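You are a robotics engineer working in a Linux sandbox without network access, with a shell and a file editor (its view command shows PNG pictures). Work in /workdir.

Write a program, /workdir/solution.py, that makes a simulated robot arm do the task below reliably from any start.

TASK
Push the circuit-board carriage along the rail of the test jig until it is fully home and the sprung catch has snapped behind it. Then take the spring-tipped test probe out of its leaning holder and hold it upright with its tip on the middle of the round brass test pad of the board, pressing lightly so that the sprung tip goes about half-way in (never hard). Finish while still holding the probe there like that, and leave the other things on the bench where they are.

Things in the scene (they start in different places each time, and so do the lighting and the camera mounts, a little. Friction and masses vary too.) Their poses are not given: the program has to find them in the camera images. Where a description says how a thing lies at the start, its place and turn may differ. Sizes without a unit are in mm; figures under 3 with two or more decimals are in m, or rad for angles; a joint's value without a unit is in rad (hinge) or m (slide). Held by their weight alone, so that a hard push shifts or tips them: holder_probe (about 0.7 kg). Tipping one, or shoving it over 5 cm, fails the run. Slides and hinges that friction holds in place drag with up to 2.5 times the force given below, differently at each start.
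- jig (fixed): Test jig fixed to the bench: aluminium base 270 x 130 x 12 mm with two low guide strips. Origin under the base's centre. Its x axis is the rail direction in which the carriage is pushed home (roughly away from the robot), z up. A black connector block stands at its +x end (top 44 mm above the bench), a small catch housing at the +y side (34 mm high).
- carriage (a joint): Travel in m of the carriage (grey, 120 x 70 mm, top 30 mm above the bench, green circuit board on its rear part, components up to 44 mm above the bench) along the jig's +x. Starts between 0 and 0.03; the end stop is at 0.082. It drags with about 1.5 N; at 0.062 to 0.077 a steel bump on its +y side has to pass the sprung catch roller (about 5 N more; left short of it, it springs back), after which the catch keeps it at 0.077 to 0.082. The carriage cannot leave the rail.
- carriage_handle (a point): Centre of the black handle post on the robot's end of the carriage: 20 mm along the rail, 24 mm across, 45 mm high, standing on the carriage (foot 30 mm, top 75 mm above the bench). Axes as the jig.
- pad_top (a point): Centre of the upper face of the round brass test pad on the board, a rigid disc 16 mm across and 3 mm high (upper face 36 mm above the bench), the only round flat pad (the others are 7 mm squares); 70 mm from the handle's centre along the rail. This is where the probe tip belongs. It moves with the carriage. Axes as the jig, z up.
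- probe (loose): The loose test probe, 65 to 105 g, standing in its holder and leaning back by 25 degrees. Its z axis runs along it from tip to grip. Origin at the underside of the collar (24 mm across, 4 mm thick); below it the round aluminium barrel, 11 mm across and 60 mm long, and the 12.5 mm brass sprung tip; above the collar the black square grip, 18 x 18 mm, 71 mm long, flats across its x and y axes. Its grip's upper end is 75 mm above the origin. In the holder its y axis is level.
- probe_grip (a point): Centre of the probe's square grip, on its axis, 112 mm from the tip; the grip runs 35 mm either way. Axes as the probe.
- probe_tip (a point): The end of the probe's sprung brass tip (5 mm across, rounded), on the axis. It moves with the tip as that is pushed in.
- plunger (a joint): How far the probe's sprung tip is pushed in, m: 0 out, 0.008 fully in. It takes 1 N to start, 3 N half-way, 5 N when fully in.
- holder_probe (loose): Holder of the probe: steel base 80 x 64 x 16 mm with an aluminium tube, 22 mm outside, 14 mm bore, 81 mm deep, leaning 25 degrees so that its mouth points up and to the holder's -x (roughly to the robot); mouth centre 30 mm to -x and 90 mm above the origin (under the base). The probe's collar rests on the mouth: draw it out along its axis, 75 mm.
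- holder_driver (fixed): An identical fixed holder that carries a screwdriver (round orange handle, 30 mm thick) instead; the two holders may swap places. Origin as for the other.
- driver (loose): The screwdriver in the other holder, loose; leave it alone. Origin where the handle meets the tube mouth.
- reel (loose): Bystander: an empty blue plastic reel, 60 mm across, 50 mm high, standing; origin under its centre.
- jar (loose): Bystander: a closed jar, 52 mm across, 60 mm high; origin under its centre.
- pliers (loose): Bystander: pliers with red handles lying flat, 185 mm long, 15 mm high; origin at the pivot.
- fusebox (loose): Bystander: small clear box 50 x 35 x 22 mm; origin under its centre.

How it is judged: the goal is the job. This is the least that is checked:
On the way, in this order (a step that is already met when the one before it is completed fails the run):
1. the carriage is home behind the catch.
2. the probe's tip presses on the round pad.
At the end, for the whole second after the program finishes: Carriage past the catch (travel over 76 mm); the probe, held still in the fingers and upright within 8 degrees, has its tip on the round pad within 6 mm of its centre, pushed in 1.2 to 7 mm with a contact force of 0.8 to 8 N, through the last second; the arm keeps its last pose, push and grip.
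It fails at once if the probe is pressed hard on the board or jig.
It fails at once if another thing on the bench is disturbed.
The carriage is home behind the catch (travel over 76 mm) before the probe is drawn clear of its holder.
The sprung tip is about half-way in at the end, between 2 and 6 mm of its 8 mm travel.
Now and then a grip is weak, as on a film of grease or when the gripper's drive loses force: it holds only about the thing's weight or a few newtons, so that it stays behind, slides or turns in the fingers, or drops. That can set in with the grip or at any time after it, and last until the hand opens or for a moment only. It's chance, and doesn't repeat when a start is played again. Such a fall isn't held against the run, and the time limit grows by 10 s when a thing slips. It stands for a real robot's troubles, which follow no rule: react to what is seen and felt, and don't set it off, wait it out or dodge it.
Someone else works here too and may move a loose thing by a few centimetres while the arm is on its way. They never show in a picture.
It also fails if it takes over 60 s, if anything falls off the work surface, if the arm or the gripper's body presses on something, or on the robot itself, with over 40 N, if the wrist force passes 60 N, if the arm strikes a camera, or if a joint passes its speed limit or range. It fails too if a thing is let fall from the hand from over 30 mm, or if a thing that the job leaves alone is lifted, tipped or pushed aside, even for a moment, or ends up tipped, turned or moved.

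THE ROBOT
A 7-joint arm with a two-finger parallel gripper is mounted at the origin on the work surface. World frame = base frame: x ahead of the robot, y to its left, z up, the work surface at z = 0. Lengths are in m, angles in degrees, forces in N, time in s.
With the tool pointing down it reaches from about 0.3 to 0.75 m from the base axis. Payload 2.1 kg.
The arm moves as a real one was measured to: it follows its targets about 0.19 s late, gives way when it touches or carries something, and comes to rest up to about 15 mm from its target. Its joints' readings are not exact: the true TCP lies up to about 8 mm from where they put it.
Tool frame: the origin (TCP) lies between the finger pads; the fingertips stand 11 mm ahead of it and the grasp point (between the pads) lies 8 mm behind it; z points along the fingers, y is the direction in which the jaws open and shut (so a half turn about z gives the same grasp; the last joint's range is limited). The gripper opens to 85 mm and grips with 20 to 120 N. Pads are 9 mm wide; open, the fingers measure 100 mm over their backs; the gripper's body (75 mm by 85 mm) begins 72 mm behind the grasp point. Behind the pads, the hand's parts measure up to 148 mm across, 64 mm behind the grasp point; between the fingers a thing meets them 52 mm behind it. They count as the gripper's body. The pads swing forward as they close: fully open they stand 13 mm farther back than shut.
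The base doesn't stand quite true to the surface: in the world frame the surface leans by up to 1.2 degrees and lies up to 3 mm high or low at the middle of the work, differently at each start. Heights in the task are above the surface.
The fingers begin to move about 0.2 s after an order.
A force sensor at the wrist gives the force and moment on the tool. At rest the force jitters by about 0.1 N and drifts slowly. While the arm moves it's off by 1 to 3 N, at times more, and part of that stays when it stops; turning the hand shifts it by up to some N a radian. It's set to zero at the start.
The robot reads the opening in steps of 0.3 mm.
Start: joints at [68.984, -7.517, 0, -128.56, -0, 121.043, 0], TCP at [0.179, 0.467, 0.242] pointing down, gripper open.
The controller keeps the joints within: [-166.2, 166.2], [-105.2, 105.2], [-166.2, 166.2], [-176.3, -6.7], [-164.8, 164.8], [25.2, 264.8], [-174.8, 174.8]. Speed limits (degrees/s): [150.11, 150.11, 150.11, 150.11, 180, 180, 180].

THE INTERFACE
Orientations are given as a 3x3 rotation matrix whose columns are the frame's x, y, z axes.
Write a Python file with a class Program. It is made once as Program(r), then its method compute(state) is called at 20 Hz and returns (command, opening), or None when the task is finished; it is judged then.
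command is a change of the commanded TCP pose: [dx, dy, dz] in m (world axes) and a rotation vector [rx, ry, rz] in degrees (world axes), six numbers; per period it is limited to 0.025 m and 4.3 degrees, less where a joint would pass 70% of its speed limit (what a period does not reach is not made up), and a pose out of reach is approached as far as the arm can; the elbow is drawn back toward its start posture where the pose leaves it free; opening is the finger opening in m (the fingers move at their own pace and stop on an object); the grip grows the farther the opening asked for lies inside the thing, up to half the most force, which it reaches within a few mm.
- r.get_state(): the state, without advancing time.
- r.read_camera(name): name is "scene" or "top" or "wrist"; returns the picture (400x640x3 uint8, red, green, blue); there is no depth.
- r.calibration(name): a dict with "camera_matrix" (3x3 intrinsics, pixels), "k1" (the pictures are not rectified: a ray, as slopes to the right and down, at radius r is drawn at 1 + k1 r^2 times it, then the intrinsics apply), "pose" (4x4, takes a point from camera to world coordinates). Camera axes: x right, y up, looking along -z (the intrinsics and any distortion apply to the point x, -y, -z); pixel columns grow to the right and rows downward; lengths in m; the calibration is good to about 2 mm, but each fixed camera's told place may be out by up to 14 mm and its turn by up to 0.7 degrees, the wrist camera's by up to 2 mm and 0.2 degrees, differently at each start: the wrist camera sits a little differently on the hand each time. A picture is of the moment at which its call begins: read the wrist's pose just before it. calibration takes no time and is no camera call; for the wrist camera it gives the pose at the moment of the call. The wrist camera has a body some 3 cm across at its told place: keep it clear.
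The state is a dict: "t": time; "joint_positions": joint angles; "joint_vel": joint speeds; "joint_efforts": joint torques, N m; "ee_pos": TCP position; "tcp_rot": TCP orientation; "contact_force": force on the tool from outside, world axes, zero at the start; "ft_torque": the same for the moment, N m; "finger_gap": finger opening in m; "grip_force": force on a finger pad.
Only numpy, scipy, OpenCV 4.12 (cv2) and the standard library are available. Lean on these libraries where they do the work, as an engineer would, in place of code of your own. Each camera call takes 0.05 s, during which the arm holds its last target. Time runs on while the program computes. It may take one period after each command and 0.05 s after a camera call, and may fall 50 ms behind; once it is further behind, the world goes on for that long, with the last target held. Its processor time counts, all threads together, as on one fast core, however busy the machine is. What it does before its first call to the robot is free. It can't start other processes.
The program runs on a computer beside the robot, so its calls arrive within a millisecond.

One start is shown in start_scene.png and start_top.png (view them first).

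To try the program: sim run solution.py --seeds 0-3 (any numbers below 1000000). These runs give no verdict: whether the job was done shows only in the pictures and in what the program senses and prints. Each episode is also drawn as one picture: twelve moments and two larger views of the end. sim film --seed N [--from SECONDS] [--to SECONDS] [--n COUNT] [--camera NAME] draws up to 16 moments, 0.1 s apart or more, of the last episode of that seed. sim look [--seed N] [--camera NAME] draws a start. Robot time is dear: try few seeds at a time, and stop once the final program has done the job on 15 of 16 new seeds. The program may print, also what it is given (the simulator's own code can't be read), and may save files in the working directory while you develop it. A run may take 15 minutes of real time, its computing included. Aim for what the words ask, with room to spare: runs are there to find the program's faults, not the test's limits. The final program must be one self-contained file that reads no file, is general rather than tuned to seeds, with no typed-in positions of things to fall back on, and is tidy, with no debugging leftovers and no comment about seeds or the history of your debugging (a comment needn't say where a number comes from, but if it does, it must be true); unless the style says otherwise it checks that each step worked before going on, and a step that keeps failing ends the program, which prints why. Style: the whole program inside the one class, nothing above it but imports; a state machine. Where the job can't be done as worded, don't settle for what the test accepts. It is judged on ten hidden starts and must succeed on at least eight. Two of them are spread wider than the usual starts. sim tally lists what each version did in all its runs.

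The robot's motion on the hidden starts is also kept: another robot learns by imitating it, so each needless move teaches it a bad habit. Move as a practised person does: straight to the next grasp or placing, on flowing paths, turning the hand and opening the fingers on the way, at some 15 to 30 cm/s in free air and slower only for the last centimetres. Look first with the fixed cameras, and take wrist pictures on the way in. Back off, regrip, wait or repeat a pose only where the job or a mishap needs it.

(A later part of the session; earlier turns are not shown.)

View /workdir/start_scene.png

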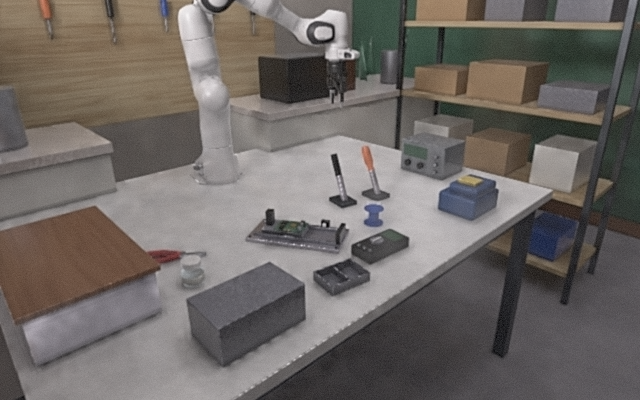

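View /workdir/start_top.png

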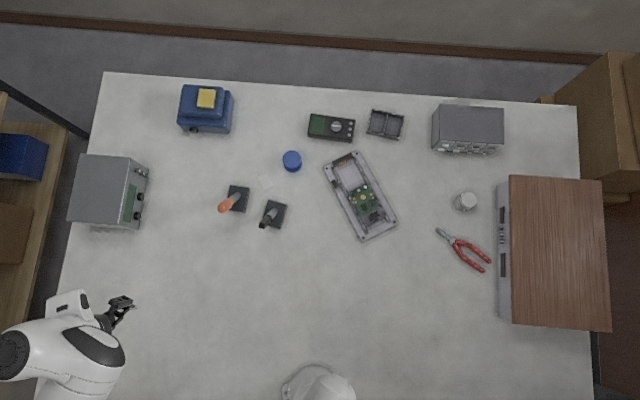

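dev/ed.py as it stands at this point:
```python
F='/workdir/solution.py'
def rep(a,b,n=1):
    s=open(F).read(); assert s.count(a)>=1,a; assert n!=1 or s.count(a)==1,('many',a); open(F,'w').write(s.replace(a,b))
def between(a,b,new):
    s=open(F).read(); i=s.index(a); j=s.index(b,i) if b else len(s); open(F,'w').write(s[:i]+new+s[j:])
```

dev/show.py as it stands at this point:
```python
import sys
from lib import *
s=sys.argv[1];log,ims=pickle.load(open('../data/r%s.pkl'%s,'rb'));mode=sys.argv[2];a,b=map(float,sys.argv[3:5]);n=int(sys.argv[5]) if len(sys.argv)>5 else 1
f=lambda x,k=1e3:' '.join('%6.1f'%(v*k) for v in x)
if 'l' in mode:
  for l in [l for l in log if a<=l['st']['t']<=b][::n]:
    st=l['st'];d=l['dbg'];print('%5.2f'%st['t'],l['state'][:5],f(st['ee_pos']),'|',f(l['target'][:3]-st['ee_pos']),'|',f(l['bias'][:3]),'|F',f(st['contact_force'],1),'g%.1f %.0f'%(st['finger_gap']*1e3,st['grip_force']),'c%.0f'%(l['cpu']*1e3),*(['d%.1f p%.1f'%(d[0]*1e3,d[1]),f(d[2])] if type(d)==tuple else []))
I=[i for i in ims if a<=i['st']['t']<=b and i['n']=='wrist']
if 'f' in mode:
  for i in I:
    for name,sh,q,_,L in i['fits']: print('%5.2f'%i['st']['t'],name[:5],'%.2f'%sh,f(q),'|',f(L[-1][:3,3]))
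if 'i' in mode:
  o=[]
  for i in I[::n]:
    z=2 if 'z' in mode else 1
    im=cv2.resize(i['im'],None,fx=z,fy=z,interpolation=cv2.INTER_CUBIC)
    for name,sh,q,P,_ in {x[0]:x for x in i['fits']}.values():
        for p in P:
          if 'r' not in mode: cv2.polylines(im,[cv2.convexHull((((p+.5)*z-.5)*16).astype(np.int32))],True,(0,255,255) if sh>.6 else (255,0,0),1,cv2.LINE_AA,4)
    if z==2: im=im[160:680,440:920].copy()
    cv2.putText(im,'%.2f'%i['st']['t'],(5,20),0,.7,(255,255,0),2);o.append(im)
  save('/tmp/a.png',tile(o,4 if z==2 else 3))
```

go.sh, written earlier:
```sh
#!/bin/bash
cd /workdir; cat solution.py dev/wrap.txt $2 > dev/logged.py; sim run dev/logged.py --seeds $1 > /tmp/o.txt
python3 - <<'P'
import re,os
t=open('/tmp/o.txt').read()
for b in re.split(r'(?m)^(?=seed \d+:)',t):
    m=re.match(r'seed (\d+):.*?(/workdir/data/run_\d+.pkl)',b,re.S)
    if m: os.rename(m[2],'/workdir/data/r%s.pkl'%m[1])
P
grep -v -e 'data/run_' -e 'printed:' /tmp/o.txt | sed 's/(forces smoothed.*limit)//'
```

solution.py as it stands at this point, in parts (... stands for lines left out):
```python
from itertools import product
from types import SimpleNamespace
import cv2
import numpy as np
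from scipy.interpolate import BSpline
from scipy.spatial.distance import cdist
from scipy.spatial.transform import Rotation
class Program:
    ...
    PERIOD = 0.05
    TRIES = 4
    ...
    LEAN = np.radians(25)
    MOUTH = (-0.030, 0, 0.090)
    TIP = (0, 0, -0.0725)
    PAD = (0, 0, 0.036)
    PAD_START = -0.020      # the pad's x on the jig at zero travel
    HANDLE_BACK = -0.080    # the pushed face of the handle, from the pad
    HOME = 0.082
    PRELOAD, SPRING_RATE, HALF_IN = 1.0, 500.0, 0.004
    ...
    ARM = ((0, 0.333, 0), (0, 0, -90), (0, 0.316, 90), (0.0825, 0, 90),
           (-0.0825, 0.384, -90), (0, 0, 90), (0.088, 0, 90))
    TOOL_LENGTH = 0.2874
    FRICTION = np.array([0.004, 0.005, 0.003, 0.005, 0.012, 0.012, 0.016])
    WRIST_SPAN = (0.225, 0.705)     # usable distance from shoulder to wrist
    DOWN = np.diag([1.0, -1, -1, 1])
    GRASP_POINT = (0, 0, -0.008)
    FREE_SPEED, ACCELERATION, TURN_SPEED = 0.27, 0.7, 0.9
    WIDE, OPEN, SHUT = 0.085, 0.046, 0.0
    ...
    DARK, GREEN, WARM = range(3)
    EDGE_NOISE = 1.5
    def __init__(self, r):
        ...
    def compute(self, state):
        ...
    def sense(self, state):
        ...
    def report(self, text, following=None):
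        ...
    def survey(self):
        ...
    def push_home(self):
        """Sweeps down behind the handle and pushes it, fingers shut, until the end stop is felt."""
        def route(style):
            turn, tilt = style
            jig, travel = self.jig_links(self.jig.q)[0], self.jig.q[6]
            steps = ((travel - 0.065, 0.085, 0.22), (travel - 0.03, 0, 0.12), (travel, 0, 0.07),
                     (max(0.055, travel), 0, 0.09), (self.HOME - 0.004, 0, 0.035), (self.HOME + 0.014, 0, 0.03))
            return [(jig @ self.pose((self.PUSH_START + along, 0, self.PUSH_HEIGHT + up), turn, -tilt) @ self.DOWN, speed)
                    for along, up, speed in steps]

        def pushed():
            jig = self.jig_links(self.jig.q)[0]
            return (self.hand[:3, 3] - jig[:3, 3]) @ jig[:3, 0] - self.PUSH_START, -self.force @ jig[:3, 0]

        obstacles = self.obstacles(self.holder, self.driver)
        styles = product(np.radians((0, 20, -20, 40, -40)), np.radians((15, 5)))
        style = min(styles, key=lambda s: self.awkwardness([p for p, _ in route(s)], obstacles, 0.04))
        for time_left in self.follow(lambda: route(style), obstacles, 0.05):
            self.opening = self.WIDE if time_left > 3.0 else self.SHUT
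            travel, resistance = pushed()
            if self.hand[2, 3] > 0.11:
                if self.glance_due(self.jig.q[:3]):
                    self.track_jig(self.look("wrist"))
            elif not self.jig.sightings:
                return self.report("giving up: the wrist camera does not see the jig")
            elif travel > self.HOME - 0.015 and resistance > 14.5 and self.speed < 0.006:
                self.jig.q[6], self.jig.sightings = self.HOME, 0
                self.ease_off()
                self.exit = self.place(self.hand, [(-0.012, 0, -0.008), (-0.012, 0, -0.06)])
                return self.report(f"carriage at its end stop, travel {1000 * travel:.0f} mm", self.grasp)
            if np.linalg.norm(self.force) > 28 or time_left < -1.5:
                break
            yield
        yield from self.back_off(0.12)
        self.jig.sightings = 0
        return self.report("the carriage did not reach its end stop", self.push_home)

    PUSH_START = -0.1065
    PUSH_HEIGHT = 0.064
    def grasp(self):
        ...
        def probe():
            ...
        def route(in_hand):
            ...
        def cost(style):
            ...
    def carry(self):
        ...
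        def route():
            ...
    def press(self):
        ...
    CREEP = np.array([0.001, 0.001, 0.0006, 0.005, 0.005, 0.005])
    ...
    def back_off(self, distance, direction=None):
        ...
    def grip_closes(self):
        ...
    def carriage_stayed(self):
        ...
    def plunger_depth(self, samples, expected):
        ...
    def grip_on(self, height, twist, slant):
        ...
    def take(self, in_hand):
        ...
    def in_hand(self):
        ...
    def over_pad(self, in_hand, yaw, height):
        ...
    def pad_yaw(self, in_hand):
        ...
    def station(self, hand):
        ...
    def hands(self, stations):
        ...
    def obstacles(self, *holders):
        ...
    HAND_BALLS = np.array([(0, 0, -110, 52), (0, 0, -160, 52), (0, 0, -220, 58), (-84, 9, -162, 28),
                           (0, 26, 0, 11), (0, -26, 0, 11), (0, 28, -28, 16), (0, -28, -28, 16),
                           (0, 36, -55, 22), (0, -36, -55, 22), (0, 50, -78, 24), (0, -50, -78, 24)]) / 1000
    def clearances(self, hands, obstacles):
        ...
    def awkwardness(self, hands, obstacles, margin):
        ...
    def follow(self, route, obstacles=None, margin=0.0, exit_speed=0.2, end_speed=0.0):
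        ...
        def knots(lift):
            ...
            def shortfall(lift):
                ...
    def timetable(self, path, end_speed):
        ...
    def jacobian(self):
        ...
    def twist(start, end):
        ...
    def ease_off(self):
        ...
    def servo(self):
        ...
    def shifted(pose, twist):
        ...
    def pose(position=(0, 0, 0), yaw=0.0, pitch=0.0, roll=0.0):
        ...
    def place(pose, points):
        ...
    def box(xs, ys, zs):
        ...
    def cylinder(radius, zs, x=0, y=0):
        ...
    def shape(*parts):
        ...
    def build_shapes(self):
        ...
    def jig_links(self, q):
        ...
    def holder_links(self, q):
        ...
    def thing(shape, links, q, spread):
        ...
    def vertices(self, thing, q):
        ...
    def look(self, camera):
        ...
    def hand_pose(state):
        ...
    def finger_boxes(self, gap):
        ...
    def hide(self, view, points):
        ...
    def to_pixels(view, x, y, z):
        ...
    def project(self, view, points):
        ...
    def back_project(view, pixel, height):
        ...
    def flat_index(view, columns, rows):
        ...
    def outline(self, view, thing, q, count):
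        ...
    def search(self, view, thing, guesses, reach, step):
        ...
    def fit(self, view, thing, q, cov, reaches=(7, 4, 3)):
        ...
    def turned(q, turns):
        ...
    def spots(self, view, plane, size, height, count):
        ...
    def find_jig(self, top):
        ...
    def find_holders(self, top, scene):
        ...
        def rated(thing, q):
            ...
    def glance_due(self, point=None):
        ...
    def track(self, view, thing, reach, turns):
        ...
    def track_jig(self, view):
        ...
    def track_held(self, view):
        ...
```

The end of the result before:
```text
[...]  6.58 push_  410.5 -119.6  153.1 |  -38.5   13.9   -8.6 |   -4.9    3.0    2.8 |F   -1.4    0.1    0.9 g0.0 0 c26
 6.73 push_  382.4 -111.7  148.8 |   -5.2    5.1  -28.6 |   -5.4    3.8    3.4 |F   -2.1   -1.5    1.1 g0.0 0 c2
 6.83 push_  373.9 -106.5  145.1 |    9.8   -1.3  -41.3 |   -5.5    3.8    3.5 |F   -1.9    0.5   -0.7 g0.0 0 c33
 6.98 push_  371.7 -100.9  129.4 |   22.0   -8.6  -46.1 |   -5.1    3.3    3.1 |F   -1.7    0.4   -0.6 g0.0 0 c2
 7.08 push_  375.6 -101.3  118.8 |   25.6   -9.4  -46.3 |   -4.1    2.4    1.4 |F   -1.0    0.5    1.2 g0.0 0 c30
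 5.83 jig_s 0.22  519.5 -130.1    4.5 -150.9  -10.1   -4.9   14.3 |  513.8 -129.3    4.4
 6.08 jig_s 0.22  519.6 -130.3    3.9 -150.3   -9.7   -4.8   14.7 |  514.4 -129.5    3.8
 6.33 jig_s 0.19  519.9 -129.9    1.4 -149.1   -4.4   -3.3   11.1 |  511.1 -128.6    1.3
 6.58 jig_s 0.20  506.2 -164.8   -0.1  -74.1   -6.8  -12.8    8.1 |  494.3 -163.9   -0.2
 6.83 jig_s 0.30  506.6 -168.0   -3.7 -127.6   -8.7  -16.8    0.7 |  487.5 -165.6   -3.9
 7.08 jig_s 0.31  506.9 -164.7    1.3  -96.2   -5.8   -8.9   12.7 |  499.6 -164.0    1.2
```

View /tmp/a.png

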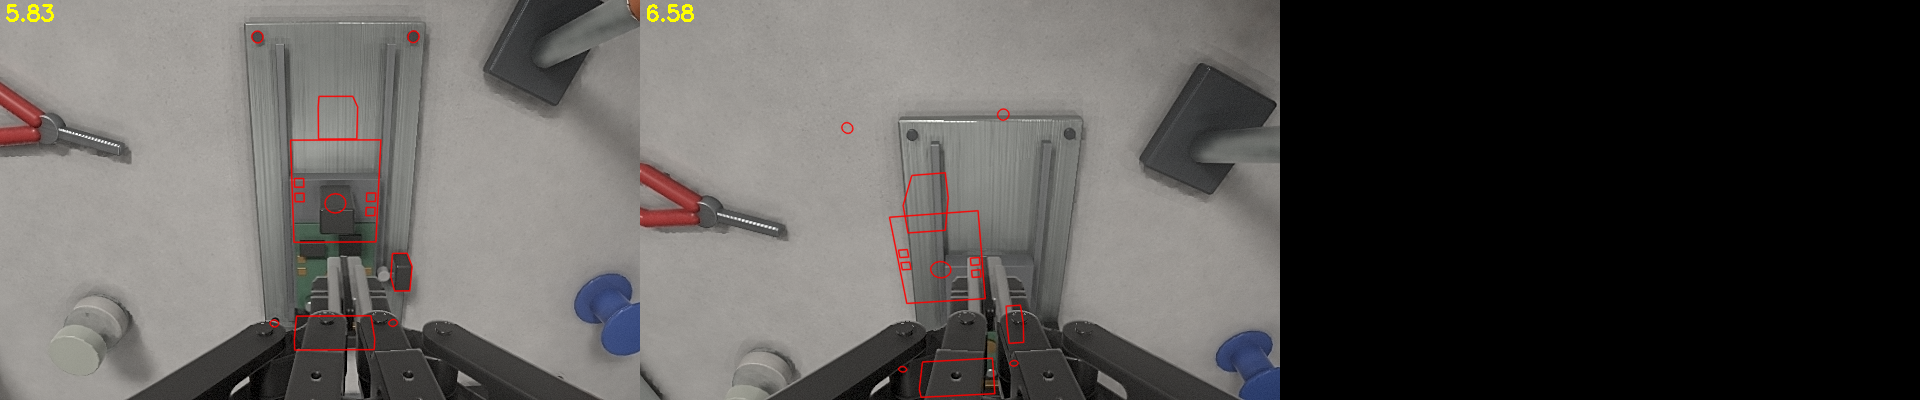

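```bash
cd /workdir/dev; python3 - <<'E'
from ed import *
rep("(max(0.055, travel), 0, 0.09), (self.HOME - 0.004, 0, 0.035)","(max(0.048, travel), 0, 0.09), (max(0.066, travel), 0, 0.035)")
rep("if np.linalg.norm(self.force) > 28 or time_left < -1.5:","if np.linalg.norm(self.force) > (25 if self.speed < 0.006 else 40) or time_left < -1.5:")
rep('''        yield from self.back_off(0.12)
        self.jig.sightings = 0
''','''        self.jig.q[6], self.jig.cov[6, 6] = np.clip(travel, self.jig.q[6], 0.062), 0.01 ** 2
        yield from self.back_off(0.08)
''')
E
./go.sh 1; python3 show.py 1 lf 4.6 60 2;  python3 show.py 1 i 5 60 3
```

View /tmp/a.png

```text
seed 1: ran (17.86 s, 0.36 s of it while the program computed)
  peaks : {'wrist_N': 18.65, 'joint_speed': 0.34}
      5.2 s: carriage at its end stop, travel 72 mm
     16.5 s: done 0.0037999999999999146 2.527128324960021 [ 0.00073356 -0.00052255 -0.00554458]
seed 1 drawn, picture: /workdir/pics/film_28_1.png
1 run
 4.61 push_  471.1 -123.6   62.6 |   18.8   -1.0    2.3 |    9.2   -3.2   -0.8 |F   -3.6   -0.4    1.8 g-0.0 2 c2
 4.71 push_  474.8 -124.3   62.7 |   19.1   -0.9    2.2 |   10.6   -3.0   -0.3 |F   -9.5   -0.4    4.5 g-0.0 5 c0
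 4.81 push_  476.2 -124.6   62.8 |   21.4   -1.2    2.2 |   12.6   -2.9    0.1 |F   -9.8    0.9    4.4 g-0.0 5 c3
 4.91 push_  480.0 -125.2   62.9 |   21.0   -1.1    2.1 |   15.0   -2.9    0.6 |F   -6.8   -0.2    0.5 g-0.0 3 c2
 5.01 push_  487.9 -126.4   63.1 |   16.4   -0.5    2.0 |   16.8   -2.7    1.0 |F   -5.4   -1.1   -2.1 g-0.0 2 c0
 5.11 push_  491.4 -127.1   62.8 |   16.2   -0.2    2.2 |   18.2   -2.5    1.4 |F  -12.8    1.6    4.4 g-0.0 6 c0
 5.21 grasp  491.4 -127.1   62.8 |   -0.8    0.1    0.5 |    0.0    0.0    0.0 |F  -15.0    1.5    8.1 g-0.0 7 c30
 5.31 grasp  491.3 -127.0   62.8 |   -5.7    0.9    5.2 |   -0.0   -0.0    0.0 |F  -14.0    1.2    7.7 g-0.0 7 c3
 5.41 grasp  490.8 -127.0   62.7 |  -11.1    1.9   17.9 |    0.0   -0.0    0.1 |F   -5.5    0.6    3.5 g-0.0 3 c2
 5.51 grasp  490.1 -127.1   63.2 |  -13.0    2.6   36.7 |   -0.1    0.1    0.4 |F    0.0    0.0   -0.3 g0.0 0 c3
 5.61 grasp  487.3 -126.9   67.4 |  -12.8    9.3   49.9 |   -0.6    0.2    1.0 |F   -0.4    0.8   -1.6 g0.0 0 c2
 5.71 grasp  484.2 -125.6   79.4 |  -13.7   24.3   50.5 |   -1.0    0.3    1.8 |F   -0.9   -0.5   -2.9 g0.0 0 c2
 5.81 grasp  483.0 -121.0   98.0 |  -17.4   41.4   40.2 |   -1.6    0.3    2.6 |F   -1.0   -1.3   -0.9 g13.3 0 c1
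 5.91 grasp  484.7 -109.4  118.0 |  -24.3   53.1   28.7 |   -2.4    0.2    3.0 |F   -1.0    0.2   -0.1 g28.6 0 c3
 6.01 grasp  482.4  -89.1  133.5 |  -27.4   56.9   21.9 |   -3.3    0.0    3.0 |F   -0.3   -0.4    1.5 g43.5 0 c2
 6.11 grasp  475.2  -64.5  144.0 |  -25.7   56.9   20.3 |   -4.0   -0.1    2.9 |F   -0.3    1.7    0.5 g46.1 0 c2
 6.21 grasp  466.7  -38.6  152.4 |  -22.7   55.7   21.0 |   -4.6   -0.3    2.9 |F   -0.6    0.9    0.8 g46.1 0 c3
 6.31 grasp  459.2  -12.8  160.7 |  -20.8   54.8   21.8 |   -5.0   -0.4    2.9 |F   -0.0    0.1   -0.9 g46.1 0 c2
 6.41 grasp  452.2   12.1  169.3 |  -19.4   54.5   22.1 |   -5.5   -0.5    3.0 |F    0.5    1.5    1.2 g46.1 0 c37
 6.56 grasp  441.9   46.5  182.5 |  -17.9   59.8   20.5 |   -5.8   -0.6    3.1 |F   -1.0    2.1    0.6 g46.1 0 c1
 6.66 grasp  435.8   65.7  190.2 |  -17.5   66.4   20.3 |   -6.0   -0.7    3.1 |F   -0.9   -2.5   -0.6 g46.1 0 c25
 6.81 grasp  424.8  105.9  202.8 |  -16.3   60.0   16.9 |   -6.1   -0.7    3.1 |F   -1.2    1.8   -1.9 g46.1 0 c3
 6.91 grasp  418.0  129.3  210.1 |  -12.7   54.3    9.7 |   -6.1   -0.6    3.1 |F   -1.3   -1.1   -1.2 g46.1 0 c18
 7.06 grasp  407.5  167.1  220.6 |    2.1   25.9  -13.7 |   -6.0   -0.6    3.0 |F   -0.6    1.2    0.0 g46.1 0 c3
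 7.16 grasp  401.9  183.7  221.6 |   14.2   10.9  -30.0 |   -5.1   -1.2    2.6 |F   -1.7    3.4    0.8 g46.1 0 c19
 7.31 grasp  400.3  193.3  210.7 |   24.0    2.2  -37.7 |   -4.0   -1.6    2.2 |F   -1.7    0.1    0.2 g46.1 0 c1
 7.41 grasp  404.6  192.2  199.7 |   24.9    4.2  -38.2 |   -2.4   -1.1    1.6 |F   -1.4   -0.8    0.9 g46.1 0 c21
 7.56 grasp  414.5  188.0  178.2 |   21.5    9.9  -31.7 |   -1.4   -0.3    1.2 |F   -0.6   -0.8   -0.9 g46.1 0 c3
 7.66 grasp  419.6  187.7  165.4 |   20.2   11.3  -27.6 |    0.3    1.4    1.0 |F   -1.4   -1.4    0.3 g46.1 0 c21
 7.81 grasp  428.8  191.8  150.3 |   15.4    8.7  -22.9 |    1.2    2.3    0.8 |F   -0.8    0.6    0.5 g46.1 0 c0
 7.91 grasp  434.2  195.2  142.8 |   12.4    6.1  -21.2 |    2.3    3.1    0.2 |F   -0.6   -0.2    0.7 g46.1 0 c20
 8.06 grasp  441.3  198.9  131.6 |    8.1    3.2  -16.7 |    2.7    3.4   -0.3 |F   -1.1    1.7   -0.2 g46.1 0 c2
 8.16 grasp  444.5  200.3  125.1 |    5.7    2.1  -12.6 |    3.1    3.6   -0.8 |F    0.6    0.1   -0.2 g46.1 0 c32
 8.31 grasp  448.3  201.4  116.4 |    1.8    1.0   -4.0 |    3.2    3.7   -0.9 |F   -0.9    0.7    0.0 g46.1 0 c0
 8.41 grasp  449.8  201.7  112.6 |    0.2    0.6   -0.1 |    3.3    3.9   -0.9 |F    0.4   -0.1   -0.0 g46.1 0 c0
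 8.51 grasp  450.0  202.6  110.7 |    0.0   -0.3    1.9 |    3.3    3.9   -0.6 |F   -0.1    0.0   -0.2 g46.1 0 c0
 8.61 grasp  450.0  203.0  110.5 |   -0.0   -0.7    2.1 |    3.4    3.8   -0.1 |F   -0.4    0.4   -0.0 g40.2 0 c0
 8.71 grasp  450.2  203.3  110.7 |   -0.2   -1.0    1.8 |    3.3    3.6    0.3 |F   -0.4   -0.1   -0.1 g25.2 0 c2
 8.81 grasp  450.6  203.4  111.1 |   -0.6   -1.1    1.4 |    3.2    3.3    0.6 |F    0.1    0.5   -0.8 g16.6 58 c0
 8.96 carry  450.7  202.7  111.0 |   -3.6   -1.3    8.7 |    3.0    3.2    1.1 |F   -1.2    0.3    0.2 g16.6 58 c1
 9.06 carry  450.8  202.6  111.1 |   -7.4   -2.4   17.9 |    2.8    3.1    1.5 |F   -0.6    0.3   -0.9 g16.6 58 c0
 9.21 carry  450.5  202.4  113.4 |  -12.6   -3.9   29.4 |    2.2    2.9    2.6 |F    0.2   -0.1   -0.6 g16.6 58 c3
 9.31 carry  449.1  202.6  118.3 |  -15.0   -5.2   33.7 |    1.5    2.6    3.9 |F    0.2    0.7   -1.8 g16.6 58 c2
 9.46 carry  444.5  201.2  132.3 |  -15.8   -5.6   33.5 |    0.2    2.2    5.8 |F   -1.3    1.3   -2.1 g16.6 58 c1
 9.56 carry  439.6  200.5  142.8 |  -14.7   -6.1   32.2 |   -0.6    1.7    7.0 |F   -0.1    1.1   -0.9 g16.6 58 c2
 9.71 carry  432.1  197.7  160.3 |  -12.7   -5.1   28.6 |   -1.2    1.2    7.9 |F   -0.9    0.9   -0.4 g16.6 58 c2
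 9.81 carry  427.5  196.4  170.9 |  -11.8   -5.2   27.2 |   -1.5    0.9    8.3 |F    0.3   -0.4    0.3 g16.6 58 c2
 9.96 carry  421.9  193.0  187.0 |   -6.0  -12.0   22.7 |   -1.9    0.8    8.3 |F   -0.8   -0.0   -1.2 g16.6 59 c2
10.06 carry  418.9  190.8  196.9 |    1.9  -22.1   16.3 |   -2.2    0.9    8.2 |F   -0.1    1.1   -0.6 g16.6 59 c0
10.21 carry  417.9  178.9  209.7 |   15.6  -34.2    4.4 |   -2.4    0.8    8.2 |F   -0.2   -0.5    0.7 g16.6 58 c0
10.31 carry  419.3  168.1  215.0 |   24.8  -43.0   -0.9 |   -2.3    0.8    8.0 |F    0.4    0.0    0.0 g16.6 58 c0
10.46 carry  426.0  141.3  216.4 |   35.6  -48.7   -2.2 |   -1.6    1.1    7.7 |F    0.1   -0.6   -0.2 g16.6 58 c2
10.56 carry  434.1  123.2  217.7 |   39.9  -53.5   -3.3 |   -1.0    1.5    7.5 |F   -1.0   -0.8   -2.2 g16.6 58 c2
10.71 carry  449.3   90.5  219.0 |   43.8  -56.2   -4.4 |   -0.2    1.9    7.1 |F   -0.4   -1.3    1.1 g16.6 58 c2
10.81 carry  461.7   69.2  219.9 |   44.1  -58.9   -5.1 |    0.4    2.3    6.8 |F   -1.8    1.8   -1.3 g16.6 58 c3
10.96 carry  479.4   33.7  220.3 |   45.2  -59.1   -5.3 |    1.2    2.7    6.4 |F   -0.1    0.1    2.3 g16.6 58 c2
11.06 carry  492.7   11.1  220.6 |   44.2  -59.9   -5.4 |    1.8    3.0    6.1 |F   -2.8    0.3    0.4 g16.6 58 c2
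11.21 carry  510.8  -24.4  220.6 |   43.0  -57.4   -5.2 |    2.6    3.4    5.7 |F   -0.0   -0.3    0.5 g16.6 58 c0
11.31 carry  523.8  -47.0  220.3 |   40.7  -56.1   -4.7 |    3.2    3.6    5.3 |F   -1.0    2.4    0.0 g16.6 58 c4
11.46 carry  541.6  -80.4  219.8 |   36.7  -50.0   -8.3 |    4.0    3.9    5.0 |F    0.9   -1.1   -1.1 g16.6 58 c0
11.56 carry  553.4 -100.7  218.8 |   29.1  -38.7  -17.0 |    4.7    4.1    4.7 |F   -0.6   -0.5   -0.4 g16.6 58 c0
11.71 carry  572.3 -127.5  213.8 |   10.2  -13.5  -31.8 |    5.4    4.5    4.3 |F    0.5   -2.4   -0.5 g16.6 59 c1
11.81 carry  580.1 -138.8  205.3 |    1.5   -2.1  -34.2 |    5.6    4.8    4.1 |F    0.9   -0.7    0.5 g16.6 59 c2
11.96 carry  578.9 -141.4  181.8 |    2.0    0.5  -22.9 |    6.2    5.0    4.1 |F    0.7   -0.8   -0.7 g16.6 58 c0
12.06 carry  579.4 -139.5  168.7 |    0.8   -1.4  -16.0 |    6.6    4.8    4.0 |F    0.1    0.5   -1.5 g16.6 58 c3
12.21 carry  583.0 -137.4  155.7 |   -3.2   -3.4   -9.6 |    6.1    4.0    4.1 |F    0.1    0.8   -0.4 g16.6 58 c2
12.31 carry  583.7 -137.7  150.2 |   -4.0   -3.1   -7.2 |    5.5    3.3    4.1 |F    0.3    0.4   -1.0 g16.6 58 c3
12.46 carry  582.7 -139.6  144.3 |   -3.1   -1.2   -4.4 |    4.5    2.8    4.1 |F   -0.4    0.4   -0.5 g16.6 58 c2
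12.56 press  581.4 -140.6  141.6 |   -1.9    0.0   -3.3 |    4.0    2.7    4.2 |F   -0.1    0.0   -0.5 g16.6 58 c0 d-10.0 p0.0    1.3   -0.0   11.2
12.71 press  580.5 -140.5  138.4 |   -1.2    0.1   -1.4 |    3.7    2.7    4.3 |F   -0.6   -0.2   -0.1 g16.6 58 c0 d-8.0 p0.0    0.9    0.1    8.0
12.81 press  580.2 -139.7  137.0 |   -0.9   -0.7   -1.2 |    3.5    2.6    4.5 |F   -0.6    0.4   -0.9 g16.6 58 c0 d-6.6 p-0.1    0.7    0.9    6.6
12.96 press  580.3 -138.6  135.7 |   -1.1   -1.8   -1.1 |    3.2    2.0    4.7 |F   -0.1    0.4   -0.5 g16.6 58 c0 d-4.9 p-0.2    1.0    2.2    4.9
13.06 press  580.2 -138.5  135.1 |   -1.0   -1.9   -1.6 |    3.0    1.6    4.8 |F   -0.5    0.1   -0.7 g16.6 58 c3 d-4.3 p-0.2    1.0    2.4    4.3
13.21 press  579.9 -138.8  134.0 |   -0.9   -1.6   -1.8 |    2.7    1.0    4.8 |F   -0.3    0.2   -0.2 g16.6 58 c0 d-2.9 p-0.0    0.9    2.2    2.9
13.31 press  579.5 -139.0  133.3 |   -0.5   -1.4   -2.3 |    2.6    0.7    4.8 |F    0.0    0.4   -0.7 g16.6 58 c0 d-2.2 p-0.1    0.6    2.1    2.2
13.46 press  579.2 -138.7  132.1 |   -0.3   -1.6   -2.3 |    2.6    0.2    4.8 |F   -0.2    0.1   -0.6 g16.6 58 c2 d-0.8 p-0.2    0.5    2.4    0.8
13.56 press  579.1 -138.5  131.4 |   -0.1   -1.9   -2.8 |    2.6   -0.2    4.8 |F   -0.2    0.2   -0.4 g16.6 58 c1 d-0.1 p0.0    0.3    2.7    0.1
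13.71 press  579.2 -138.0  130.2 |   -0.3   -2.3   -2.7 |    2.5   -1.0    4.7 |F   -0.6    0.1   -0.1 g16.6 59 c1 d0.1 p0.1    0.6    3.3   -1.4
13.81 press  579.3 -138.0  129.9 |   -0.4   -2.3   -3.7 |    2.4   -1.5    4.5 |F   -0.4    0.3    0.1 g16.6 59 c0 d0.2 p0.4    0.7    3.3   -1.7
13.96 press  579.4 -138.2  129.5 |   -0.6   -2.1   -3.3 |    2.3   -2.2    3.9 |F   -0.7    0.9    0.6 g16.6 59 c0 d0.7 p0.8    0.9    3.0   -2.2
14.06 press  579.5 -138.3  128.9 |   -0.7   -2.0   -2.7 |    2.1   -2.6    3.4 |F   -0.3    0.6    0.7 g16.6 59 c0 d1.3 p1.0    1.0    2.8   -2.8
14.21 press  579.8 -138.7  128.8 |   -1.0   -1.5   -2.5 |    1.8   -3.2    2.5 |F   -0.4    0.7    1.3 g16.6 59 c3 d1.5 p1.4    1.4    2.2   -3.0
14.31 press  579.9 -139.1  128.7 |   -1.1   -1.2   -2.4 |    1.6   -3.4    2.0 |F   -0.3    0.7    1.1 g16.6 59 c0 d1.6 p1.7    1.5    1.7   -3.0
14.46 press  579.9 -139.7  128.7 |   -1.2   -0.5   -2.3 |    1.2   -3.7    1.2 |F   -0.5    1.0    0.6 g16.6 59 c3 d1.7 p1.6    1.6    0.9   -3.1
14.56 press  579.8 -140.0  128.6 |   -1.1   -0.3   -2.2 |    1.0   -3.8    0.7 |F   -0.4    0.9    0.8 g16.6 59 c1 d1.8 p1.4    1.5    0.6   -3.2
14.71 press  579.8 -140.1  128.4 |   -1.2   -0.1   -1.9 |    0.6   -3.8   -0.0 |F   -0.1    0.8    1.0 g16.6 59 c1 d2.1 p1.5    1.5    0.3   -3.3
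14.81 press  579.8 -140.1  128.4 |   -1.2   -0.1   -1.8 |    0.4   -3.8   -0.4 |F   -0.0    0.6    0.9 g16.6 59 c2 d2.2 p1.7    1.5    0.2   -3.4
14.96 press  579.8 -140.0  128.2 |   -1.2   -0.2   -1.5 |    0.0   -3.9   -1.0 |F   -0.1    0.7    1.0 g16.6 59 c2 d2.5 p1.8    1.5    0.2   -3.6
15.06 press  579.7 -140.2  128.1 |   -1.1   -0.1   -1.5 |   -0.2   -3.9   -1.4 |F    0.1    0.8    1.2 g16.6 59 c0 d2.5 p1.9    1.3    0.1   -3.7
15.21 press  579.5 -140.4  127.9 |   -1.0    0.2   -1.1 |   -0.6   -3.8   -1.8 |F   -0.2    0.4    1.2 g16.6 59 c0 d2.9 p2.0    1.2   -0.2   -4.0
15.31 press  579.5 -140.5  127.8 |   -0.9    0.2   -1.5 |   -0.8   -3.8   -2.0 |F    0.0    0.7    1.2 g16.6 59 c0 d2.5 p1.8    1.1   -0.2   -4.1
15.46 press  579.4 -140.4  127.4 |   -1.0    0.2   -1.1 |   -1.1   -3.7   -2.3 |F    0.1    0.4    1.6 g16.6 59 c0 d2.9 p1.9    1.1   -0.2   -4.5
15.56 press  579.4 -140.4  127.2 |   -0.9    0.2   -0.8 |   -1.2   -3.7   -2.5 |F    0.1    0.4    1.6 g16.6 59 c0 d3.2 p2.1    1.1   -0.2   -4.7
15.71 press  579.3 -140.4  127.1 |   -1.0    0.1   -0.7 |   -1.5   -3.6   -2.8 |F   -0.1    0.6    1.5 g16.6 59 c1 d3.3 p2.2    1.2   -0.2   -4.8
15.81 press  579.3 -140.4  127.1 |   -0.9    0.2   -0.9 |   -1.7   -3.6   -2.9 |F    0.2    0.7    1.6 g16.6 59 c1 d3.1 p2.0    1.1   -0.3   -4.9
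15.96 press  579.2 -140.5  126.9 |   -0.8    0.3   -0.7 |   -2.0   -3.5   -3.1 |F   -0.1    0.3    1.9 g16.6 59 c3 d3.3 p2.2    1.0   -0.3   -5.0
16.06 press  579.0 -140.6  126.8 |   -0.7    0.4   -0.6 |   -2.1   -3.4   -3.2 |F   -0.0    0.1    1.6 g16.6 59 c0 d3.4 p2.2    0.8   -0.5   -5.2
16.21 press  579.0 -140.7  126.6 |   -0.7    0.5   -0.4 |   -2.3   -3.3   -3.4 |F   -0.1    0.2    1.9 g16.6 59 c0 d3.6 p2.3    0.7   -0.5   -5.4
16.31 press  578.9 -140.7  126.6 |   -0.6    0.5   -0.3 |   -2.5   -3.2   -3.5 |F   -0.0    0.2    2.0 g16.6 59 c0 d3.7 p2.5    0.7   -0.5   -5.4
16.46 press  578.9 -140.7  126.6 |   -0.7    0.5   -0.2 |   -2.7   -3.0   -3.6 |F   -0.0    0.1    1.9 g16.6 59 c0 d3.8 p2.5    0.7   -0.5   -5.5
 6.41 holde 0.96  483.0  216.6   -4.7  323.1   23.6    7.7   46.9    7.2 |  456.8  207.0   86.0
 6.66 holde 0.93  484.0  214.9   -3.5  318.9   33.8   -2.4   -3.3  -32.2 |  458.3  206.6   87.5
 6.91 holde 0.99  485.2  213.7   -2.6  316.1   33.2    1.5   -6.4  -30.1 |  459.6  205.2   88.4
 7.16 holde 0.99  485.9  212.6   -1.3  313.3   33.2    2.4  -11.0  -23.7 |  460.3  204.1   89.6
 7.41 holde 0.98  485.7  212.9   -0.4  310.9   34.2    1.4  -15.3  -17.8 |  460.2  204.5   90.5
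 7.66 holde 0.98  485.0  213.3    0.4  309.0   35.8    0.2  -18.7  -13.9 |  459.5  205.1   91.5
 7.91 holde 0.97  484.3  213.1    1.1  307.5   37.1    0.4  -20.4  -12.9 |  458.9  205.0   92.2
 8.16 holde 0.95  483.7  212.7    1.6  307.5   38.1   -0.3  -23.2  -10.1 |  458.4  204.7   92.7
 8.86 probe 0.40    1.0    0.1   -0.9   -0.0    2.8   -0.1 |    1.1    0.1   21.1
 9.11 probe 0.43    1.1    0.1   -0.9   -0.0    3.9    0.0 |    1.2    0.1   21.1
 9.36 probe 0.37   -0.1   -0.1   -1.2    0.0  -20.5    0.5 |   -0.7   -0.1   20.8
 9.61 probe 0.57    0.7    0.2   -1.7    0.0   17.2    0.0 |    1.2    0.2   20.3
 9.86 probe 0.65    0.3    0.2   -2.1    0.0   16.6   -0.0 |    0.8    0.2   19.9
10.11 probe 0.93    0.3    0.2   -2.1    0.0   13.7   -0.7 |    0.7    0.2   19.9
10.36 probe 1.00    0.3    0.1   -2.0   -0.0   11.0   -1.1 |    0.7    0.2   20.0
10.36 jig_s 0.79  527.4 -130.5    3.1 -159.8   -4.6   -3.9   80.1 |  586.7 -140.1    3.4
10.61 probe 1.00    0.3    0.1   -2.1   -0.0   10.4   -1.5 |    0.6    0.1   19.9
10.61 jig_s 0.74  526.6 -132.1    1.6 -147.5  -13.0  -10.1   81.5 |  587.4 -141.2    2.4
10.86 probe 1.00    0.3    0.1   -2.1   -0.0    9.8   -1.8 |    0.6    0.1   19.9
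10.86 jig_s 0.72  525.3 -132.3    1.5 -147.9  -12.3   -6.7   81.7 |  586.3 -141.4    2.2
11.11 probe 1.00    0.2    0.1   -2.0   -0.0    9.9   -1.8 |    0.5    0.2   20.0
11.11 jig_s 0.76  523.5 -132.2    1.7 -148.8  -10.6   -6.3   81.7 |  584.5 -141.3    2.4
11.36 probe 0.79    0.3    0.1   -2.1   -0.1    9.4   -1.9 |    0.6    0.1   19.9
11.36 jig_s 0.74  522.4 -132.2    1.7 -149.9  -10.4   -5.4   81.6 |  583.3 -141.4    2.4
11.61 probe 0.46    0.5    0.0   -1.9   -0.0    9.4   -2.2 |    0.7    0.1   20.1
11.61 jig_s 0.77  520.7 -132.1    1.8 -150.6   -9.7   -4.1   81.6 |  581.6 -141.3    2.4
11.86 probe 0.41    0.4    0.0   -1.9   -0.0    9.6   -2.1 |    0.7    0.1   20.1
11.86 jig_s 0.85  519.3 -132.0    1.7 -151.4   -8.7   -4.4   81.6 |  580.2 -141.2    2.2
12.11 probe 0.39    0.5    0.0   -1.9   -0.0    8.5   -2.2 |    0.7    0.1   20.1
12.11 jig_s 0.89  519.4 -131.9    1.4 -151.5   -9.2   -4.8   81.6 |  580.2 -141.2    2.0
12.36 probe 0.49    0.5    0.0   -1.9   -0.0    8.9   -2.2 |    0.7    0.1   20.1
12.36 jig_s 0.89  519.3 -131.7    1.3 -151.8  -10.3   -4.8   81.6 |  580.2 -141.0    1.9
12.61 probe 0.59    0.5    0.0   -1.9   -0.0    9.1   -2.1 |    0.7    0.1   20.1
12.61 jig_s 0.91  519.3 -131.5    1.2 -152.1  -11.5   -4.9   81.6 |  580.2 -140.8    1.9
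12.86 probe 0.63    0.6   -0.0   -1.8   -0.0    8.7   -2.3 |    0.9    0.1   20.2
12.86 jig_s 0.91  519.4 -131.5    1.3 -152.3  -13.5   -4.6   81.6 |  580.3 -140.8    2.1
13.11 probe 0.63    0.8   -0.0   -1.6    0.0    8.3   -2.4 |    1.0    0.1   20.4
13.11 jig_s 0.89  519.5 -131.5    1.3 -152.3  -15.3   -4.7   81.6 |  580.4 -140.9    2.2
13.36 probe 0.71    0.9   -0.0   -1.5    0.1    7.8   -2.4 |    1.1    0.1   20.5
13.36 jig_s 0.89  519.6 -131.5    1.3 -152.1  -17.1   -4.7   81.6 |  580.4 -140.8    2.4
13.61 probe 0.76    1.0    0.0   -1.3    0.1    7.5   -2.4 |    1.2    0.1   20.7
13.61 jig_s 0.90  519.7 -131.5    1.3 -152.0  -18.8   -4.7   81.6 |  580.6 -140.9    2.4
13.86 probe 0.76    1.1    0.0   -1.2    0.0    6.8   -2.5 |    1.3    0.1   20.8
13.86 jig_s 0.88  519.7 -131.5    1.2 -151.9  -20.3   -4.6   81.6 |  580.6 -140.9    2.5
14.11 probe 0.74    1.2    0.0   -1.1   -0.0    6.3   -2.4 |    1.3    0.1   20.9
14.11 jig_s 0.88  519.8 -131.6    1.1 -152.1  -21.3   -4.7   81.6 |  580.7 -140.9    2.4
14.36 probe 0.67    1.2    0.0   -1.0   -0.1    5.9   -2.4 |    1.4    0.1   21.0
14.36 jig_s 0.89  519.8 -131.6    0.9 -151.9  -22.3   -4.9   81.6 |  580.7 -140.9    2.3
14.61 probe 0.69    1.3    0.0   -0.9   -0.1    5.5   -2.4 |    1.5    0.1   21.1
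14.61 jig_s 0.91  519.8 -131.6    0.8 -151.7  -22.9   -5.0   81.6 |  580.7 -140.9    2.2
14.86 probe 0.64    1.4   -0.0   -0.8   -0.1    5.0   -2.4 |    1.5    0.1   21.2
14.86 jig_s 0.90  519.8 -131.6    0.6 -151.6  -23.2   -5.2   81.6 |  580.7 -140.9    2.0
15.11 probe 0.64    1.4   -0.0   -0.6   -0.2    4.7   -2.4 |    1.6    0.1   21.4
15.11 jig_s 0.90  519.9 -131.6    0.6 -151.5  -23.8   -5.4   81.6 |  580.8 -140.9    2.0
15.36 probe 0.67    1.5   -0.0   -0.6   -0.2    4.4   -2.4 |    1.6    0.0   21.4
15.36 jig_s 0.90  519.9 -131.6    0.5 -151.2  -24.3   -5.6   81.6 |  580.8 -140.9    2.0
15.61 probe 0.67    1.6   -0.1   -0.5   -0.2    4.2   -2.4 |    1.7    0.0   21.5
15.61 jig_s 0.91  519.9 -131.7    0.4 -151.3  -24.7   -5.8   81.6 |  580.8 -140.9    1.9
15.86 probe 0.67    1.6   -0.1   -0.4   -0.2    3.9   -2.4 |    1.7    0.0   21.6
15.86 jig_s 0.91  519.9 -131.7    0.3 -151.2  -24.9   -6.1   81.6 |  580.8 -141.0    1.8
16.11 probe 0.67    1.7   -0.1   -0.3   -0.2    3.7   -2.5 |    1.8    0.0   21.7
16.11 jig_s 0.92  520.0 -131.7    0.3 -150.9  -25.4   -6.3   81.6 |  580.8 -140.9    1.8
16.36 probe 0.67    1.7   -0.1   -0.2   -0.3    3.5   -2.6 |    1.8   -0.0   21.8
16.36 jig_s 0.91  520.0 -131.7    0.2 -150.7  -25.8   -6.5   81.6 |  580.8 -140.9    1.8
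```

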